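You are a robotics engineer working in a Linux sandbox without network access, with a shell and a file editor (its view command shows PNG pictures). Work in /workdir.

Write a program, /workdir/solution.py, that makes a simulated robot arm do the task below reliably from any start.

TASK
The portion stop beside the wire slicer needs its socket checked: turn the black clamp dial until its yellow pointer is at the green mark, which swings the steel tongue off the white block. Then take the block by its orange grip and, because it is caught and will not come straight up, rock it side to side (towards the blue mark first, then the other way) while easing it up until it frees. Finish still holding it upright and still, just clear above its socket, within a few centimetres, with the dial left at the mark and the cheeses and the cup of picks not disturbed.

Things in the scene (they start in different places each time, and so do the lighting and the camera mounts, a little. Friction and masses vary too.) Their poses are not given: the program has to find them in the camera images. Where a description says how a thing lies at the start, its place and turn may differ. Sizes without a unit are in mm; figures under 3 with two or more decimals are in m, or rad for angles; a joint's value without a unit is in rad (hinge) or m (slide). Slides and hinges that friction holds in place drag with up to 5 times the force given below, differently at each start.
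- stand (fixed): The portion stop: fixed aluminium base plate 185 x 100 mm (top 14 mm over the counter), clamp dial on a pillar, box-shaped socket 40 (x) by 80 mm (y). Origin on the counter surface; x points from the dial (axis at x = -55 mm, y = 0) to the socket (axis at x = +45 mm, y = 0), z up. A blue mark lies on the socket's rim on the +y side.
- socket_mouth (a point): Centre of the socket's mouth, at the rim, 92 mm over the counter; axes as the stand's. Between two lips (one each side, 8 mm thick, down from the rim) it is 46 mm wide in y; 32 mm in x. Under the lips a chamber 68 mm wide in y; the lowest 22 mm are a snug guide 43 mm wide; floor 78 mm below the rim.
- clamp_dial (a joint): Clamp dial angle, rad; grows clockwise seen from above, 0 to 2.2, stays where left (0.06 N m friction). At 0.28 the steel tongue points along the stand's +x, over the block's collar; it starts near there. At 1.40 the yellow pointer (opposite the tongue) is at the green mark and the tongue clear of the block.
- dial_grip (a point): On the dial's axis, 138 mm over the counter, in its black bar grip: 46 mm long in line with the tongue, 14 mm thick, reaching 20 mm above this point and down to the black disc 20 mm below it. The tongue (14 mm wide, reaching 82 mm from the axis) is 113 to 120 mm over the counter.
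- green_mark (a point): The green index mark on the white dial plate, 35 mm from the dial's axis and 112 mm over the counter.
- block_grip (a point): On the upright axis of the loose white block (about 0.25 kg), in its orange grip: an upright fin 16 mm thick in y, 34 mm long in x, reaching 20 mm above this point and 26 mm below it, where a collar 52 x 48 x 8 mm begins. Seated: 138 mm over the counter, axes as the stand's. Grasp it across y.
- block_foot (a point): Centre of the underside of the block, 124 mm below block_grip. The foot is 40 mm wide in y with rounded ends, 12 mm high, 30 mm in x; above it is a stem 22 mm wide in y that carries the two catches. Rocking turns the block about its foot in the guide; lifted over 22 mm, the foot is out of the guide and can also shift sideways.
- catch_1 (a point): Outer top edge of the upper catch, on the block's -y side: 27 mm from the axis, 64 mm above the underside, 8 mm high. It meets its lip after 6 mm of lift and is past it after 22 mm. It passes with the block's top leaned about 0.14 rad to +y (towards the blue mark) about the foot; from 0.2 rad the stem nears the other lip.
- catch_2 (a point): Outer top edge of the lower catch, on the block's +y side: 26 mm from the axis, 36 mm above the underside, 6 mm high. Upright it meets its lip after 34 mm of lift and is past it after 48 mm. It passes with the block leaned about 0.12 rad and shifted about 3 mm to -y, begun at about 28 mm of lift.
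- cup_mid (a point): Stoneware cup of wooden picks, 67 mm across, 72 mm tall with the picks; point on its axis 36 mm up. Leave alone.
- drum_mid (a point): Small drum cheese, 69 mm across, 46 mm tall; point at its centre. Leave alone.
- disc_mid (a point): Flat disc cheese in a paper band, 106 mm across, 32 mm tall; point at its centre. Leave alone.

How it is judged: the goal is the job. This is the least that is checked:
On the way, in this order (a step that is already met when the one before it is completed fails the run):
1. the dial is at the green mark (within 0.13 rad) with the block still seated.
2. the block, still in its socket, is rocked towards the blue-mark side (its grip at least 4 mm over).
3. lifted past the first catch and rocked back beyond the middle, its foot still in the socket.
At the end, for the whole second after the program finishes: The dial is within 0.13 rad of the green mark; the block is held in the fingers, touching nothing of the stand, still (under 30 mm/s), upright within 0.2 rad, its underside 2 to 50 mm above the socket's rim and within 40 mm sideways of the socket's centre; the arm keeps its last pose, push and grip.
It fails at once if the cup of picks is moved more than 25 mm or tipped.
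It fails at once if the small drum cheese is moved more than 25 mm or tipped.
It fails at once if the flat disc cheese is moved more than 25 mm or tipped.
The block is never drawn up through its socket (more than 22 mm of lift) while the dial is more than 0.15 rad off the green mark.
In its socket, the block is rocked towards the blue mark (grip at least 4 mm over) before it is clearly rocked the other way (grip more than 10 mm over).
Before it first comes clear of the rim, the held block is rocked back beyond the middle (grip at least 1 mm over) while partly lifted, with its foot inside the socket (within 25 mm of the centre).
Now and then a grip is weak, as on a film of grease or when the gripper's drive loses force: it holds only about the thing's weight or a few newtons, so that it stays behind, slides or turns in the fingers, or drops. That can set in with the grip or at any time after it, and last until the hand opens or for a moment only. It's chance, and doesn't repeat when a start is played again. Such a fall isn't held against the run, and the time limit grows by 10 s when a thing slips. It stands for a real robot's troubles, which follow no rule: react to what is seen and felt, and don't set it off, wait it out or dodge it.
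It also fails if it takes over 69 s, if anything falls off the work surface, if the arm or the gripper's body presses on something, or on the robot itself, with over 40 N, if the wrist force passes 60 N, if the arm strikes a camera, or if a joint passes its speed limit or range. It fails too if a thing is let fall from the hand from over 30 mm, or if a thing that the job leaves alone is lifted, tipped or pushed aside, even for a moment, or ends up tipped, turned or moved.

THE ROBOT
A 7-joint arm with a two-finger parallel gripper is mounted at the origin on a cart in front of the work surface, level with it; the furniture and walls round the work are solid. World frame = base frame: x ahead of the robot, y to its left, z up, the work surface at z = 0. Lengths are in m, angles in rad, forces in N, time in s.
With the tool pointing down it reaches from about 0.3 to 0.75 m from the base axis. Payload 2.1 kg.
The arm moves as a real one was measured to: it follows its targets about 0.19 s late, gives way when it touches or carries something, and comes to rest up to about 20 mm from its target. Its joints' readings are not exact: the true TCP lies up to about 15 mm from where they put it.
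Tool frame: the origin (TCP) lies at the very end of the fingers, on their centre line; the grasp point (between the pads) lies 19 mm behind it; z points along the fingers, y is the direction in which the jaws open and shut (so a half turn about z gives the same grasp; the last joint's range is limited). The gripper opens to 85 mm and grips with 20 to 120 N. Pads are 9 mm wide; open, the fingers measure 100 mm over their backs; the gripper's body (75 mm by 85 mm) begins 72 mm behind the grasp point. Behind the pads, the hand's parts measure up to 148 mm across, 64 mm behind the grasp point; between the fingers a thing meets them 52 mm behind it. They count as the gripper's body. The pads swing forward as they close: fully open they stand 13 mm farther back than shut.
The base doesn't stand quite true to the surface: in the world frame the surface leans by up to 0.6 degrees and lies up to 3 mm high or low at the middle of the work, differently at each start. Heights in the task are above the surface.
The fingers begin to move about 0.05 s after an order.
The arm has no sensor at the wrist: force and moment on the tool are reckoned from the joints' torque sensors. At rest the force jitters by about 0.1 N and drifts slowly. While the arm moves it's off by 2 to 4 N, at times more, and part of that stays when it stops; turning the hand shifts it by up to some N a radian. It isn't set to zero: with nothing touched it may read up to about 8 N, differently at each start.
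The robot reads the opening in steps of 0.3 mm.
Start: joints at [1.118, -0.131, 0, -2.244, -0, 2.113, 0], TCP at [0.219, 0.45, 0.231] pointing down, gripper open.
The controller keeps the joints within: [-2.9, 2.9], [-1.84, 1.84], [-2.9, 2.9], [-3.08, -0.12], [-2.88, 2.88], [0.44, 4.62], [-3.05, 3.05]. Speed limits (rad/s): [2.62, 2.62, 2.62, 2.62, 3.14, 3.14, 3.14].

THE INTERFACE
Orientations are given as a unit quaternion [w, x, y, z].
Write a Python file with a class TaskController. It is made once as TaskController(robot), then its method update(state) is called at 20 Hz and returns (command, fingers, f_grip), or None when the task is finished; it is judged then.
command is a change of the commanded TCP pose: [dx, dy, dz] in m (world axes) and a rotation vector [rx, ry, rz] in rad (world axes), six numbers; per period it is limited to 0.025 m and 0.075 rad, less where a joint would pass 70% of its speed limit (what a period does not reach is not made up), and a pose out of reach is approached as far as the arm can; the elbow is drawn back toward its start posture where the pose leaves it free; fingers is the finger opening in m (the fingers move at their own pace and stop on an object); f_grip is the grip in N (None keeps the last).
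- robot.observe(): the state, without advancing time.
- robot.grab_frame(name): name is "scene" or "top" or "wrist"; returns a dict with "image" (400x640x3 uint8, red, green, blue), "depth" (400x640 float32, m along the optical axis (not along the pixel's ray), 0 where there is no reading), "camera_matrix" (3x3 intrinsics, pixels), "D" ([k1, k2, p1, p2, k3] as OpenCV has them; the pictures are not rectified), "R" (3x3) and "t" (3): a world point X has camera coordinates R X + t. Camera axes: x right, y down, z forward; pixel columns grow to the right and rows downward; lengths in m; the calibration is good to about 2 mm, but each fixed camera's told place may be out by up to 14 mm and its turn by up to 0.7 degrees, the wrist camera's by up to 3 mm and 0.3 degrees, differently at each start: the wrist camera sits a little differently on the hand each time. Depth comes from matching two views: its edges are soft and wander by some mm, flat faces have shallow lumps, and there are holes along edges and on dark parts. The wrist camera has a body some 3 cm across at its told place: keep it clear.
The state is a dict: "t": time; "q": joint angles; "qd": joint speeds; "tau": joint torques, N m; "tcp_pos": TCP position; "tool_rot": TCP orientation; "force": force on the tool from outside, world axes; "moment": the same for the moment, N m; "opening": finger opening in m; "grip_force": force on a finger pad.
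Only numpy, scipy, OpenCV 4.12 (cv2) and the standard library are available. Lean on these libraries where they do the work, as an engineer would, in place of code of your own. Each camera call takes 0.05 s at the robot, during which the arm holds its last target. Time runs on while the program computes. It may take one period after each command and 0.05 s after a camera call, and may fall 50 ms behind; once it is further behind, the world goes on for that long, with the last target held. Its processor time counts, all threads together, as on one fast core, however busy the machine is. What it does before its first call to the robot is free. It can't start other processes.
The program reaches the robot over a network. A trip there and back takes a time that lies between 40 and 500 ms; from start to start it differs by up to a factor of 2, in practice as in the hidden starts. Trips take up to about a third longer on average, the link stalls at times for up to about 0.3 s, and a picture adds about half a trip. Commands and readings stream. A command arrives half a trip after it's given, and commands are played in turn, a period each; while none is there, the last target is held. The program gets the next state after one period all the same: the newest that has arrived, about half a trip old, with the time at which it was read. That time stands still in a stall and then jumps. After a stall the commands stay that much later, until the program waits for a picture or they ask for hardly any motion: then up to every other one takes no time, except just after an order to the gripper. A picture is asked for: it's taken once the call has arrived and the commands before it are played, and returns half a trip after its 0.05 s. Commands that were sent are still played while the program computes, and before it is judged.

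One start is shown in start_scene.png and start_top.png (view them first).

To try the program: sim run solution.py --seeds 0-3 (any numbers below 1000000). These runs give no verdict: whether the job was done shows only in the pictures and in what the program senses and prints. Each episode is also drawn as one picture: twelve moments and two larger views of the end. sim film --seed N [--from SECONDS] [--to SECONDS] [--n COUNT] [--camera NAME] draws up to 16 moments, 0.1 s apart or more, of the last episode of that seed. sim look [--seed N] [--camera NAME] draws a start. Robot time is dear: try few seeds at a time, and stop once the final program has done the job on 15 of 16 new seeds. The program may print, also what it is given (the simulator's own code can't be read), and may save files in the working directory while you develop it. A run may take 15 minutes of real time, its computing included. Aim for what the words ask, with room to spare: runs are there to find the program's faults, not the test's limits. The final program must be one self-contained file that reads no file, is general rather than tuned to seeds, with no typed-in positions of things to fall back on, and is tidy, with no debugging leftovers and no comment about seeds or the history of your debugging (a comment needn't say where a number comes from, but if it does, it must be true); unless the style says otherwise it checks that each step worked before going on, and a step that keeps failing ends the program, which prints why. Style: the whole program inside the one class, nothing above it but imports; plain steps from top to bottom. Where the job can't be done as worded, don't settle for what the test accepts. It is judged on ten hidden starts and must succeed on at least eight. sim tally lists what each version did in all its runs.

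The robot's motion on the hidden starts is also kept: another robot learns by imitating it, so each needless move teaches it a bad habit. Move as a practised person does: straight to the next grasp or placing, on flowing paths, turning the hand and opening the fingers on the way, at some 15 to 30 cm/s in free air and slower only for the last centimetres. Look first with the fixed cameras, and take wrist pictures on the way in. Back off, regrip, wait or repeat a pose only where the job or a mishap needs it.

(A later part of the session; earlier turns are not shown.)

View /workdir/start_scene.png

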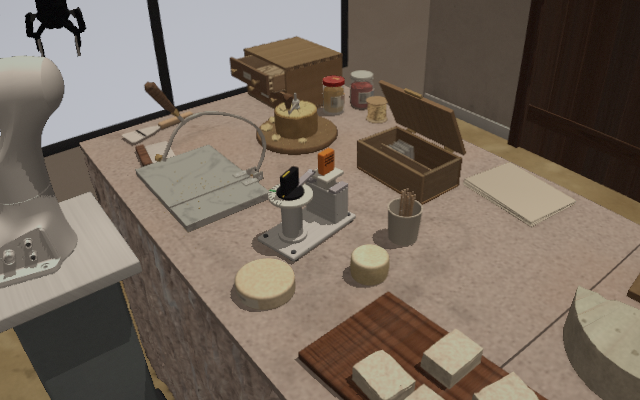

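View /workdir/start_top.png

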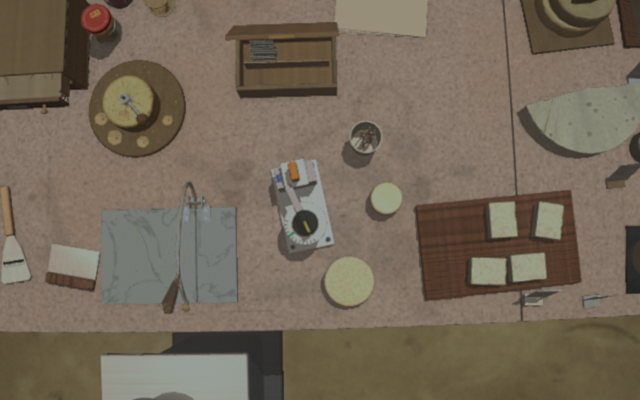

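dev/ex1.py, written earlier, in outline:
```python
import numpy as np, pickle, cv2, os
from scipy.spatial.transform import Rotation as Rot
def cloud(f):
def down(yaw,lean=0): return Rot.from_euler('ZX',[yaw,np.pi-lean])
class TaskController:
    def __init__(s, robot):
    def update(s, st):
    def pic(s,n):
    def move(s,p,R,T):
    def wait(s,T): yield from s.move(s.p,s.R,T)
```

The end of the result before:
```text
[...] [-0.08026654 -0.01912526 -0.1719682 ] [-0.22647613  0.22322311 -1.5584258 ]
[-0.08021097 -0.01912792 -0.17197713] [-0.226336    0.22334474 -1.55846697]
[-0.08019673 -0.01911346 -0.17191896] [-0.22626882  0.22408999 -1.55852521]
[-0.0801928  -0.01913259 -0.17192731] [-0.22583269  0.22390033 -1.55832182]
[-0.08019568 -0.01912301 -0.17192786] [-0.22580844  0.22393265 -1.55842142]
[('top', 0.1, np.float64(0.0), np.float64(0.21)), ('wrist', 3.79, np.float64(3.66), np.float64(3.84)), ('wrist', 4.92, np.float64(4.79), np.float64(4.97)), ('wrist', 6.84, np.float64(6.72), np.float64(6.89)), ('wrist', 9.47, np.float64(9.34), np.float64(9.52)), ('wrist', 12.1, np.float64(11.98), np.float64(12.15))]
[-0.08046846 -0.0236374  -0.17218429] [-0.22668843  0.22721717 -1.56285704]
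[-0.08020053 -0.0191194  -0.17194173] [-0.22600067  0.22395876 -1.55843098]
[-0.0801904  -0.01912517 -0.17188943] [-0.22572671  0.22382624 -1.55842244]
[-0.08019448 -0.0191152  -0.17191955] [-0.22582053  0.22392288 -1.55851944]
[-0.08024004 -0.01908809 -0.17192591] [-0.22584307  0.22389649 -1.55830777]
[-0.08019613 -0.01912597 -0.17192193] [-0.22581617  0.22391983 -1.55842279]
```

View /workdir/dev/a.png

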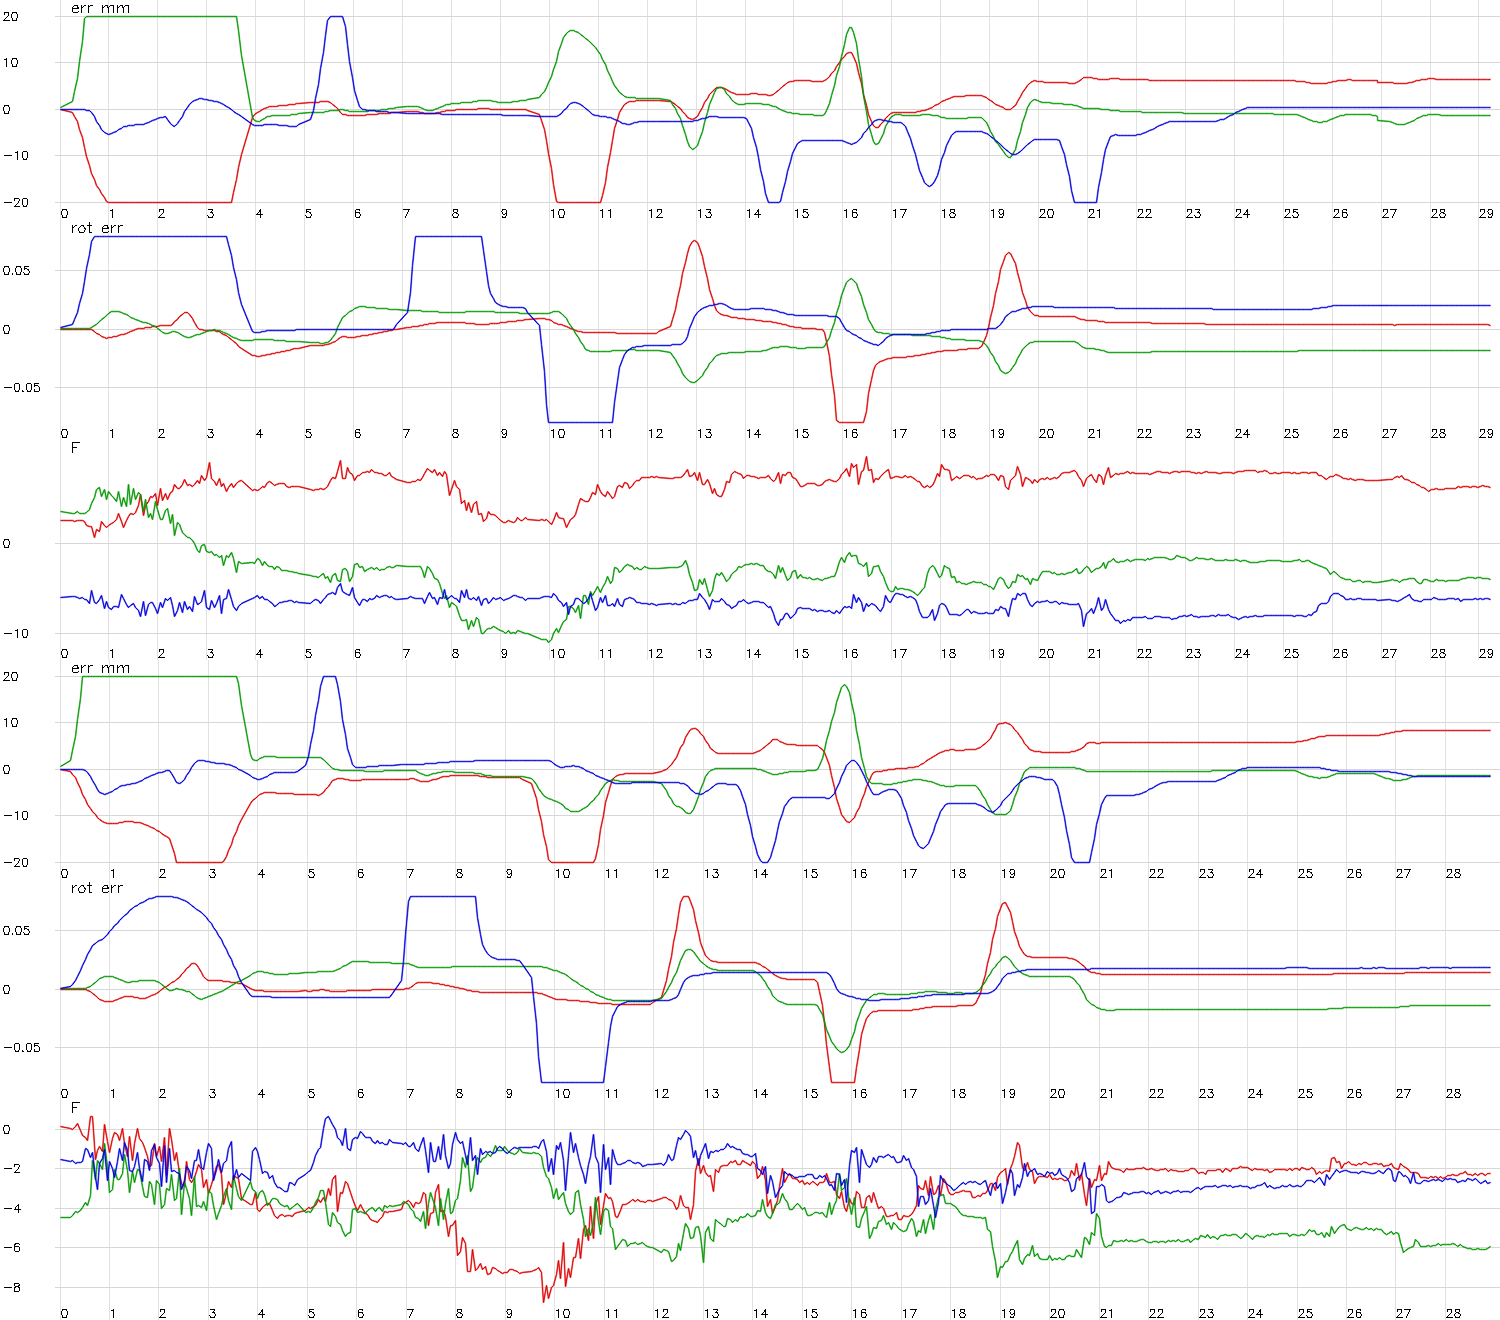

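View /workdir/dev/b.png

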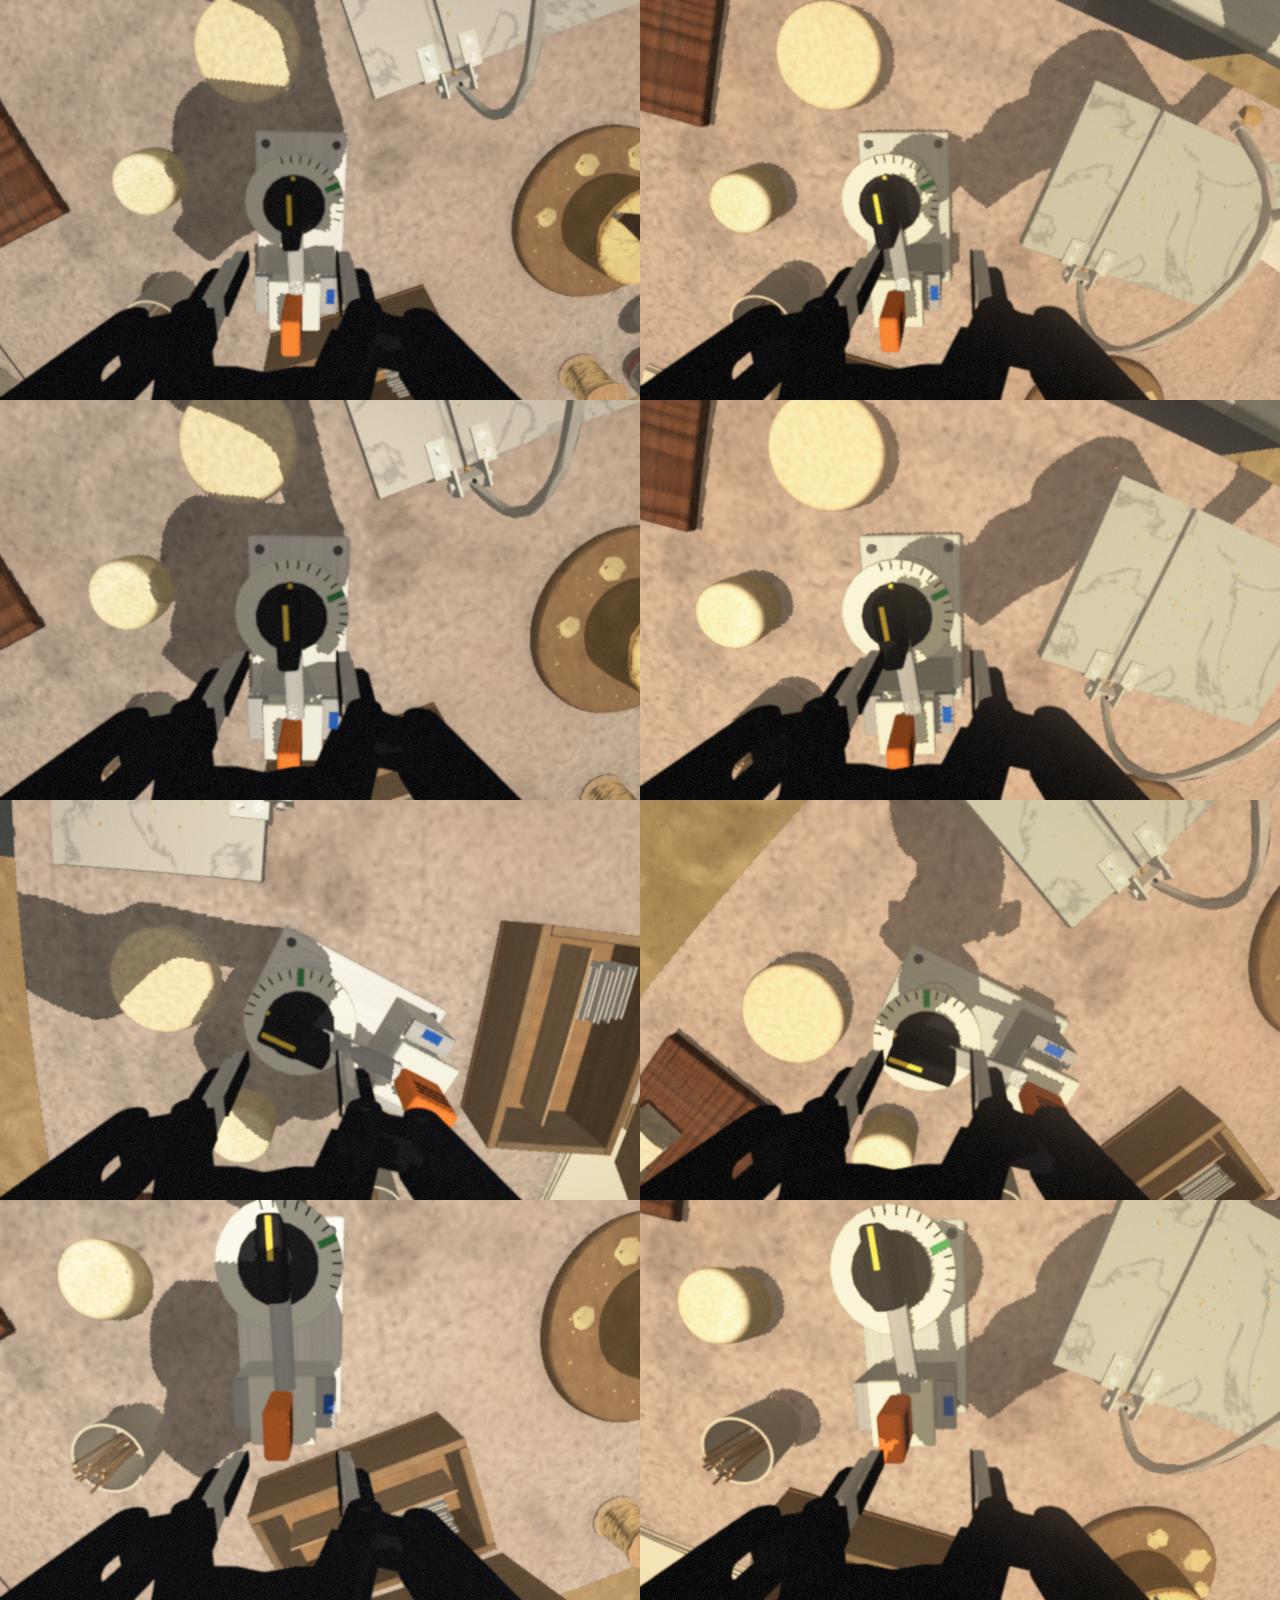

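```bash
cd /workdir; cat > dev/v3.py <<'E'
import pickle,numpy as np,cv2,sys
sys.path.insert(0,'dev');from ex1 import cloud
np.set_printoptions(precision=4,suppress=True,linewidth=170)
rows=[]
for k in (0,1):
    log,fr=pickle.load(open(f'dev/ex1_{k}.pkl','rb'))
    f=fr[0][1];P=cloud(f);m=(f['depth']>0)&(P[...,0]>.2)&(P[...,0]<.62)&(P[...,1]>-.18);print('max h on way',np.percentile(P[m][:,2],[99,99.9,100]))
    for i in (1,2,3,4,5,6):
        f=fr[i][1];P=cloud(f);hsv=cv2.cvtColor(f['image'],cv2.COLOR_RGB2HSV);H,S,V=cv2.split(hsv);ok=f['depth']>0
        Q=P[ok&(abs(P[...,2])<.03)][::7]
        w=np.ones(len(Q),bool)
        for th in (.01,.005,.003,.002,.002):
            c=np.linalg.lstsq(np.c_[Q[w,:2]-[.5,-.28],np.ones(w.sum())],Q[w,2],rcond=None)[0];r=Q[:,2]-np.c_[Q[:,:2]-[.5,-.28],np.ones(len(Q))]@c;w=abs(r)<th
        o=[]
        for m in ((H>45)&(H<85)&(S>80)&(V>40),(H>100)&(H<125)&(S>120)&(V>60)):
            o.append(np.median(P[m&ok],0) if (m&ok).any() else np.zeros(3));o.append(np.median(hsv[m],0))
        print(k,i,c,w.mean().round(2),*o,np.linalg.norm((o[0]-o[2])[:2]).round(4))
        if i in(2,5):
            sl=np.s_[120:380,190:390] if i==2 else np.s_[20:280,190:390]
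            h=cv2.applyColorMap(np.clip((P[sl][...,2]-.08)/.09*255,0,255).astype(np.uint8),cv2.COLORMAP_TURBO)[...,::-1].copy();h[f['depth'][sl]==0]=0
            rows.append(cv2.resize(np.vstack([f['image'][sl],h,np.dstack([S[sl]]*3)]),None,fx=2,fy=2,interpolation=0))
cv2.imwrite('dev/b.png',np.hstack(rows)[...,::-1])
E
python3 dev/v3.py
```

View /workdir/dev/b.png

View /workdir/pics/film_6_1.png

```text
max h on way [0.0553 0.2908 0.3093]
0 1 [ 0.0074 -0.0279  0.0072] 0.76 [ 0.5142 -0.2232  0.1192] [ 64. 144.  84.] [ 0.6227 -0.2642  0.102 ] [109. 192. 178.] 0.116
0 2 [ 0.0073 -0.0288  0.0072] 0.78 [ 0.5141 -0.2231  0.1193] [ 64. 139.  86.] [ 0.6202 -0.2643  0.1028] [108. 192. 179.] 0.1138
0 3 [ 0.0074 -0.029   0.0074] 0.78 [ 0.5144 -0.2218  0.1194] [ 65. 145.  85.] [ 0.62   -0.262   0.1027] [108. 191. 179.] 0.113
0 4 [ 0.0037 -0.0254  0.0073] 0.74 [ 0.5136 -0.2244  0.1197] [ 64. 146.  90.] [ 0.6219 -0.2657  0.1014] [108. 192. 189.] 0.1159
0 5 [ 0.0077 -0.0311  0.0066] 0.82 [ 0.5139 -0.2229  0.1183] [ 65. 142.  97.] [ 0.6219 -0.2642  0.1015] [108. 187. 102.] 0.1156
0 6 [ 0.007  -0.033   0.0063] 0.8 [ 0.5138 -0.2264  0.118 ] [ 65. 136.  93.] [ 0.6215 -0.2684  0.1008] [108. 182.  98.] 0.1156
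max h on way [0.0602 0.2803 0.2916]
1 1 [ 0.0005 -0.0309  0.0043] 0.68 [ 0.4094 -0.2856  0.1177] [ 54. 110. 103.] [ 0.5165 -0.2427  0.0966] [108. 177. 185.] 0.1154
1 2 [-0.0003 -0.0318  0.0043] 0.68 [ 0.4091 -0.2858  0.1173] [ 54.  110.5 102. ] [ 0.5153 -0.2434  0.097 ] [108. 176. 184.] 0.1144
1 3 [-0.0003 -0.0316  0.0044] 0.66 [ 0.4089 -0.2845  0.1174] [ 56. 112. 105.] [ 0.5152 -0.2416  0.0972] [108. 181. 191.] 0.1146
1 4 [-0.0033 -0.0331  0.0042] 0.76 [ 0.4074 -0.2856  0.1178] [ 55. 113. 105.] [ 0.5141 -0.243   0.0967] [109. 143. 188.] 0.1148
1 5 [-0.0012 -0.0295  0.0062] 0.57 [ 0.4103 -0.2846  0.1181] [ 57. 119. 188.] [ 0.5191 -0.2416  0.0981] [110. 122. 109.] 0.1171
1 6 [ 0.0014 -0.0347  0.0056] 0.66 [ 0.4096 -0.2881  0.1185] [ 56. 116. 184.] [ 0.5178 -0.2457  0.0981] [110.  135.5 187.5] 0.1162
```

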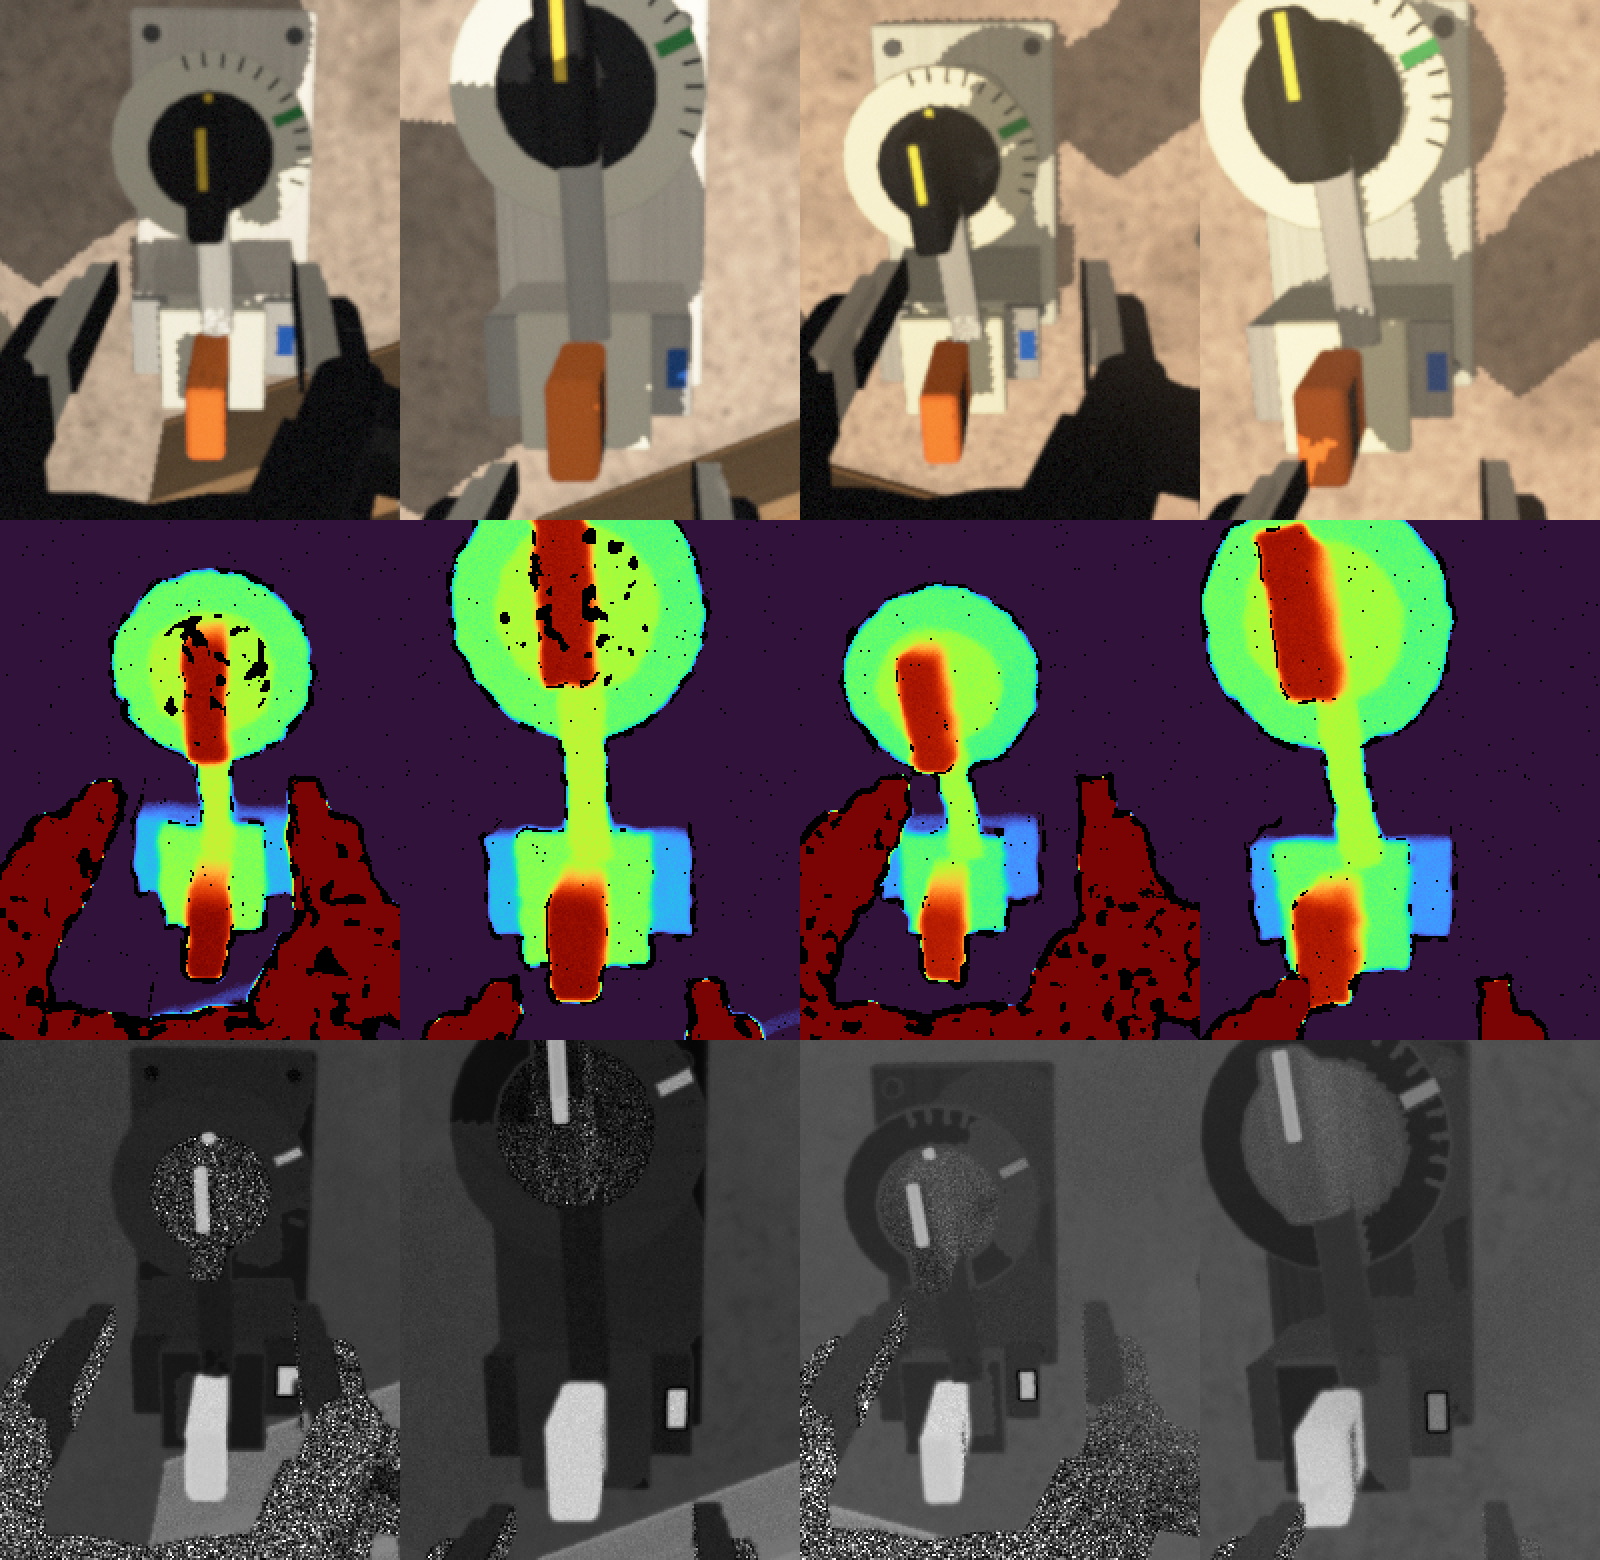

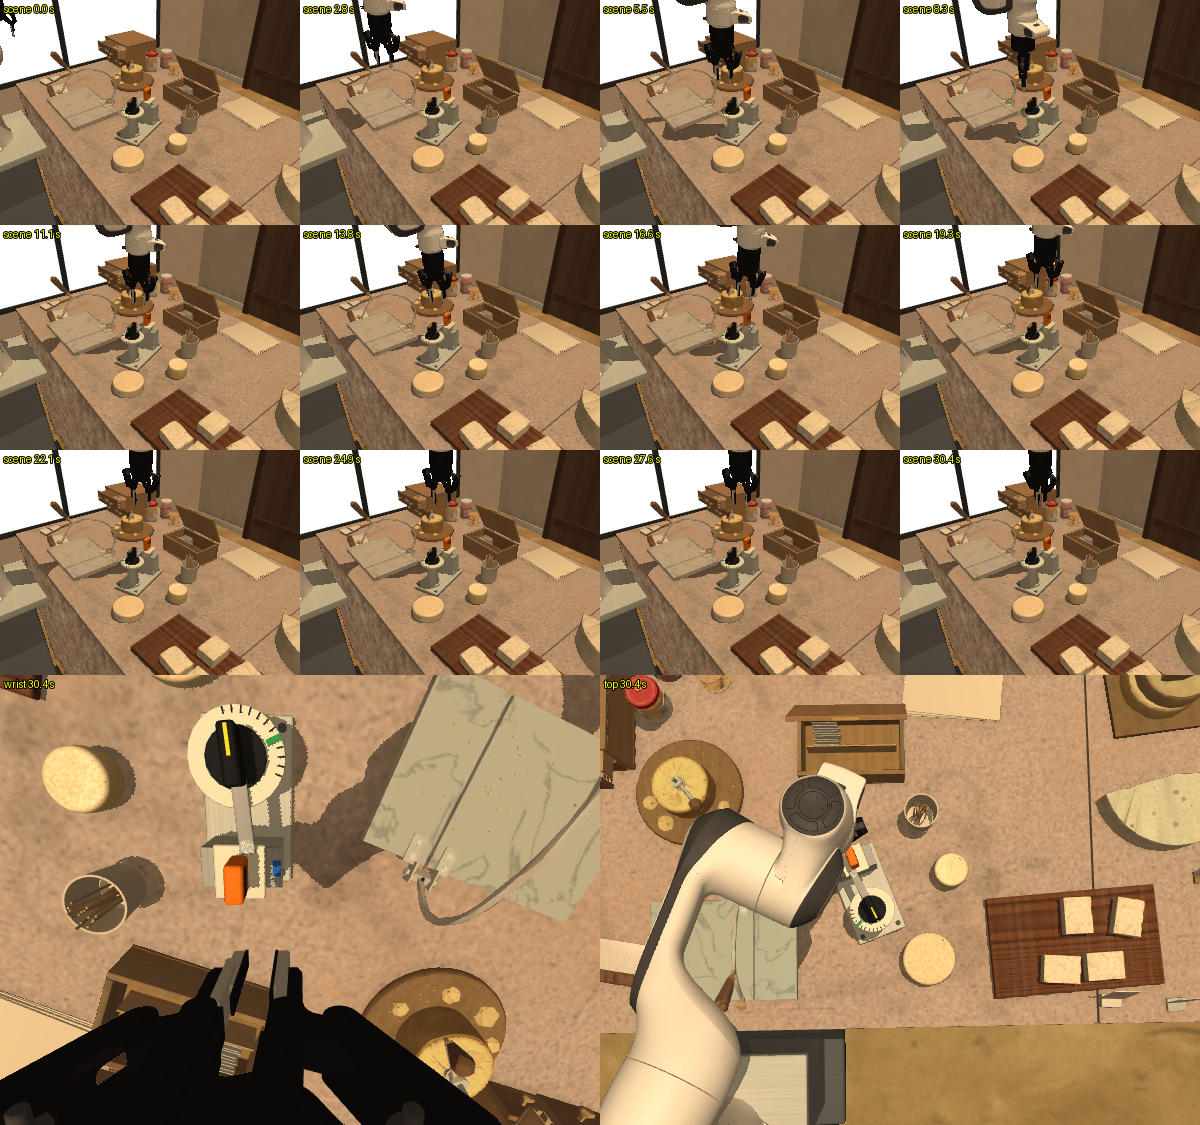

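```bash
cd /workdir; cat > dev/v4.py <<'E'
import pickle,numpy as np,cv2,sys,scipy
print(scipy.__version__)
sys.path.insert(0,'dev');from ex1 import cloud
np.set_printoptions(precision=4,suppress=True,linewidth=170)
rows=[]
for k in (0,1):
    log,fr=pickle.load(open(f'dev/ex1_{k}.pkl','rb'))
    f=fr[0][1];P=cloud(f);m=(f['depth']>0)&(P[...,0]>.2)&(P[...,0]<.62)&(P[...,1]>-.18)&(P[...,1]<.2);print('max h on way',np.percentile(P[m][:,2],[99,99.9,100]))
    m=(f['depth']>0)&(P[...,0]>.2)&(P[...,0]<.62)&(P[...,1]>-.18)&(P[...,2]>.2);print(P[m].min(0),P[m].max(0))
    p=np.array([l[0]['tcp_pos'] for l in log]);c=np.array([l[1] for l in log])
    for d in (4,5,6,7): print(d,((c[10-d:68-d]-p[10:68])[::6,1]*1e3).round(1))
    for i in (2,5):
        f=fr[i][1];P=cloud(f);hsv=cv2.cvtColor(f['image'],cv2.COLOR_RGB2HSV);H,S,V=cv2.split(hsv);ok=f['depth']>0
        Q=P[ok&(abs(P[...,2])<.03)][::7];w=np.ones(len(Q),bool)
        for th in (.01,.005,.003,.002,.002):
            A=np.c_[Q[:,:2],np.ones(len(Q))];c=np.linalg.lstsq(A[w],Q[w,2],rcond=None)[0];w=abs(Q[:,2]-A@c)<th
        n=np.r_[-c[:2],1];n/=np.linalg.norm(n)
        g,b=[np.median(P[m&ok],0) for m in ((H>45)&(H<85)&(S>80)&(V>40),(H>100)&(H<125)&(S>100)&(V>60))]
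        ex=b-g;ex-=n*(ex@n);ex/=np.linalg.norm(ex);ey=np.cross(n,ex);R=np.c_[ex,ey,n];o=g-R@[-.0702,.0315,.112]
        L=(P-o)@R
        y=(H>18)&(H<35)&(S>120)&(V>70)&ok&(L[...,2]>.14)&(L[...,2]<.17)
        print('counter',np.median(((Q[w]-o)@R)[:,2]),'blue',(b-o)@R,'yellow',np.median(L[y],0),'fin',np.percentile(L[(S>170)&(H<15)&(V>80)&ok&(L[...,2]>.12)][:,2],[70,80,90]))
        r=[]
        for z in (.093,.112,.158):
            X,Y=np.meshgrid(np.arange(-.11,.08,.00025),np.arange(-.05,.05,.00025),indexing='ij')
            W=np.dstack([X,Y,X*0+z])@R.T+o
            uv=cv2.projectPoints(W.reshape(-1,3),cv2.Rodrigues(f['R'])[0],f['t'],f['camera_matrix'],f['D'])[0].reshape(*X.shape,2).astype(np.float32)
            im=cv2.remap(f['image'],uv,None,cv2.INTER_CUBIC)
            for x in (-.055,.045): cv2.drawMarker(im,(200,int((x+.11)*4000)),(0,255,255),0,80,1)
            r.append(im)
        if (k,i) in((0,2),(1,5)):rows.append(np.hstack(r))
cv2.imwrite('dev/b.png',np.vstack(rows)[...,::-1])
E
python3 dev/v4.py
```

View /workdir/dev/b.png

```text
1.16.1
max h on way [0.0744 0.2955 0.3093]
[ 0.2722 -0.0664  0.2012] [ 0.318  -0.0474  0.3093]
4 [-16.  -29.  -37.  -40.6 -39.5 -38.  -36.9 -32.4 -28.9 -21.5]
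5 [-10.9 -20.2 -25.4 -27.  -24.8 -23.  -22.5 -19.6 -18.6 -14.4]
6 [ -6.6 -12.  -14.1 -13.6 -10.2  -8.   -8.1  -6.6  -7.7  -6.8]
7 [-3.  -4.3 -3.3 -0.5  4.3  7.   6.6  6.8  3.5  1.4]
counter -0.0015858856221571882 blue [0.0425 0.0315 0.0938] yellow [-0.0652 -0.0006  0.1588] fin [0.1579 0.1583 0.1587]
counter -0.0013386494213088727 blue [0.0453 0.0315 0.0931] yellow [-0.0666 -0.0005  0.1588] fin [0.1584 0.1586 0.159 ]
max h on way [0.0845 0.2833 0.2916]
[ 0.2548 -0.0533  0.2001] [ 0.2995 -0.0202  0.2916]
4 [-15.1 -25.7 -30.8 -31.1 -28.5 -26.1 -25.8 -27.1 -22.4 -18.3]
5 [ -9.8 -16.6 -18.6 -16.9 -13.1 -10.4 -10.9 -13.7 -11.6 -11. ]
6 [-5.3 -8.  -6.9 -2.9  2.2  5.2  4.2 -0.1 -0.3 -3. ]
7 [-1.5  0.   4.4 10.7 17.3 20.9 19.5 13.9 11.4  5.6]
counter -0.0007949754632729229 blue [0.0446 0.0315 0.093 ] yellow [-0.0653 -0.0012  0.1587] fin [0.1577 0.1581 0.1585]
counter -7.027274461751525e-05 blue [0.0452 0.0315 0.0934] yellow [-0.066  -0.0012  0.1588] fin [0.1587 0.159  0.1594]
```

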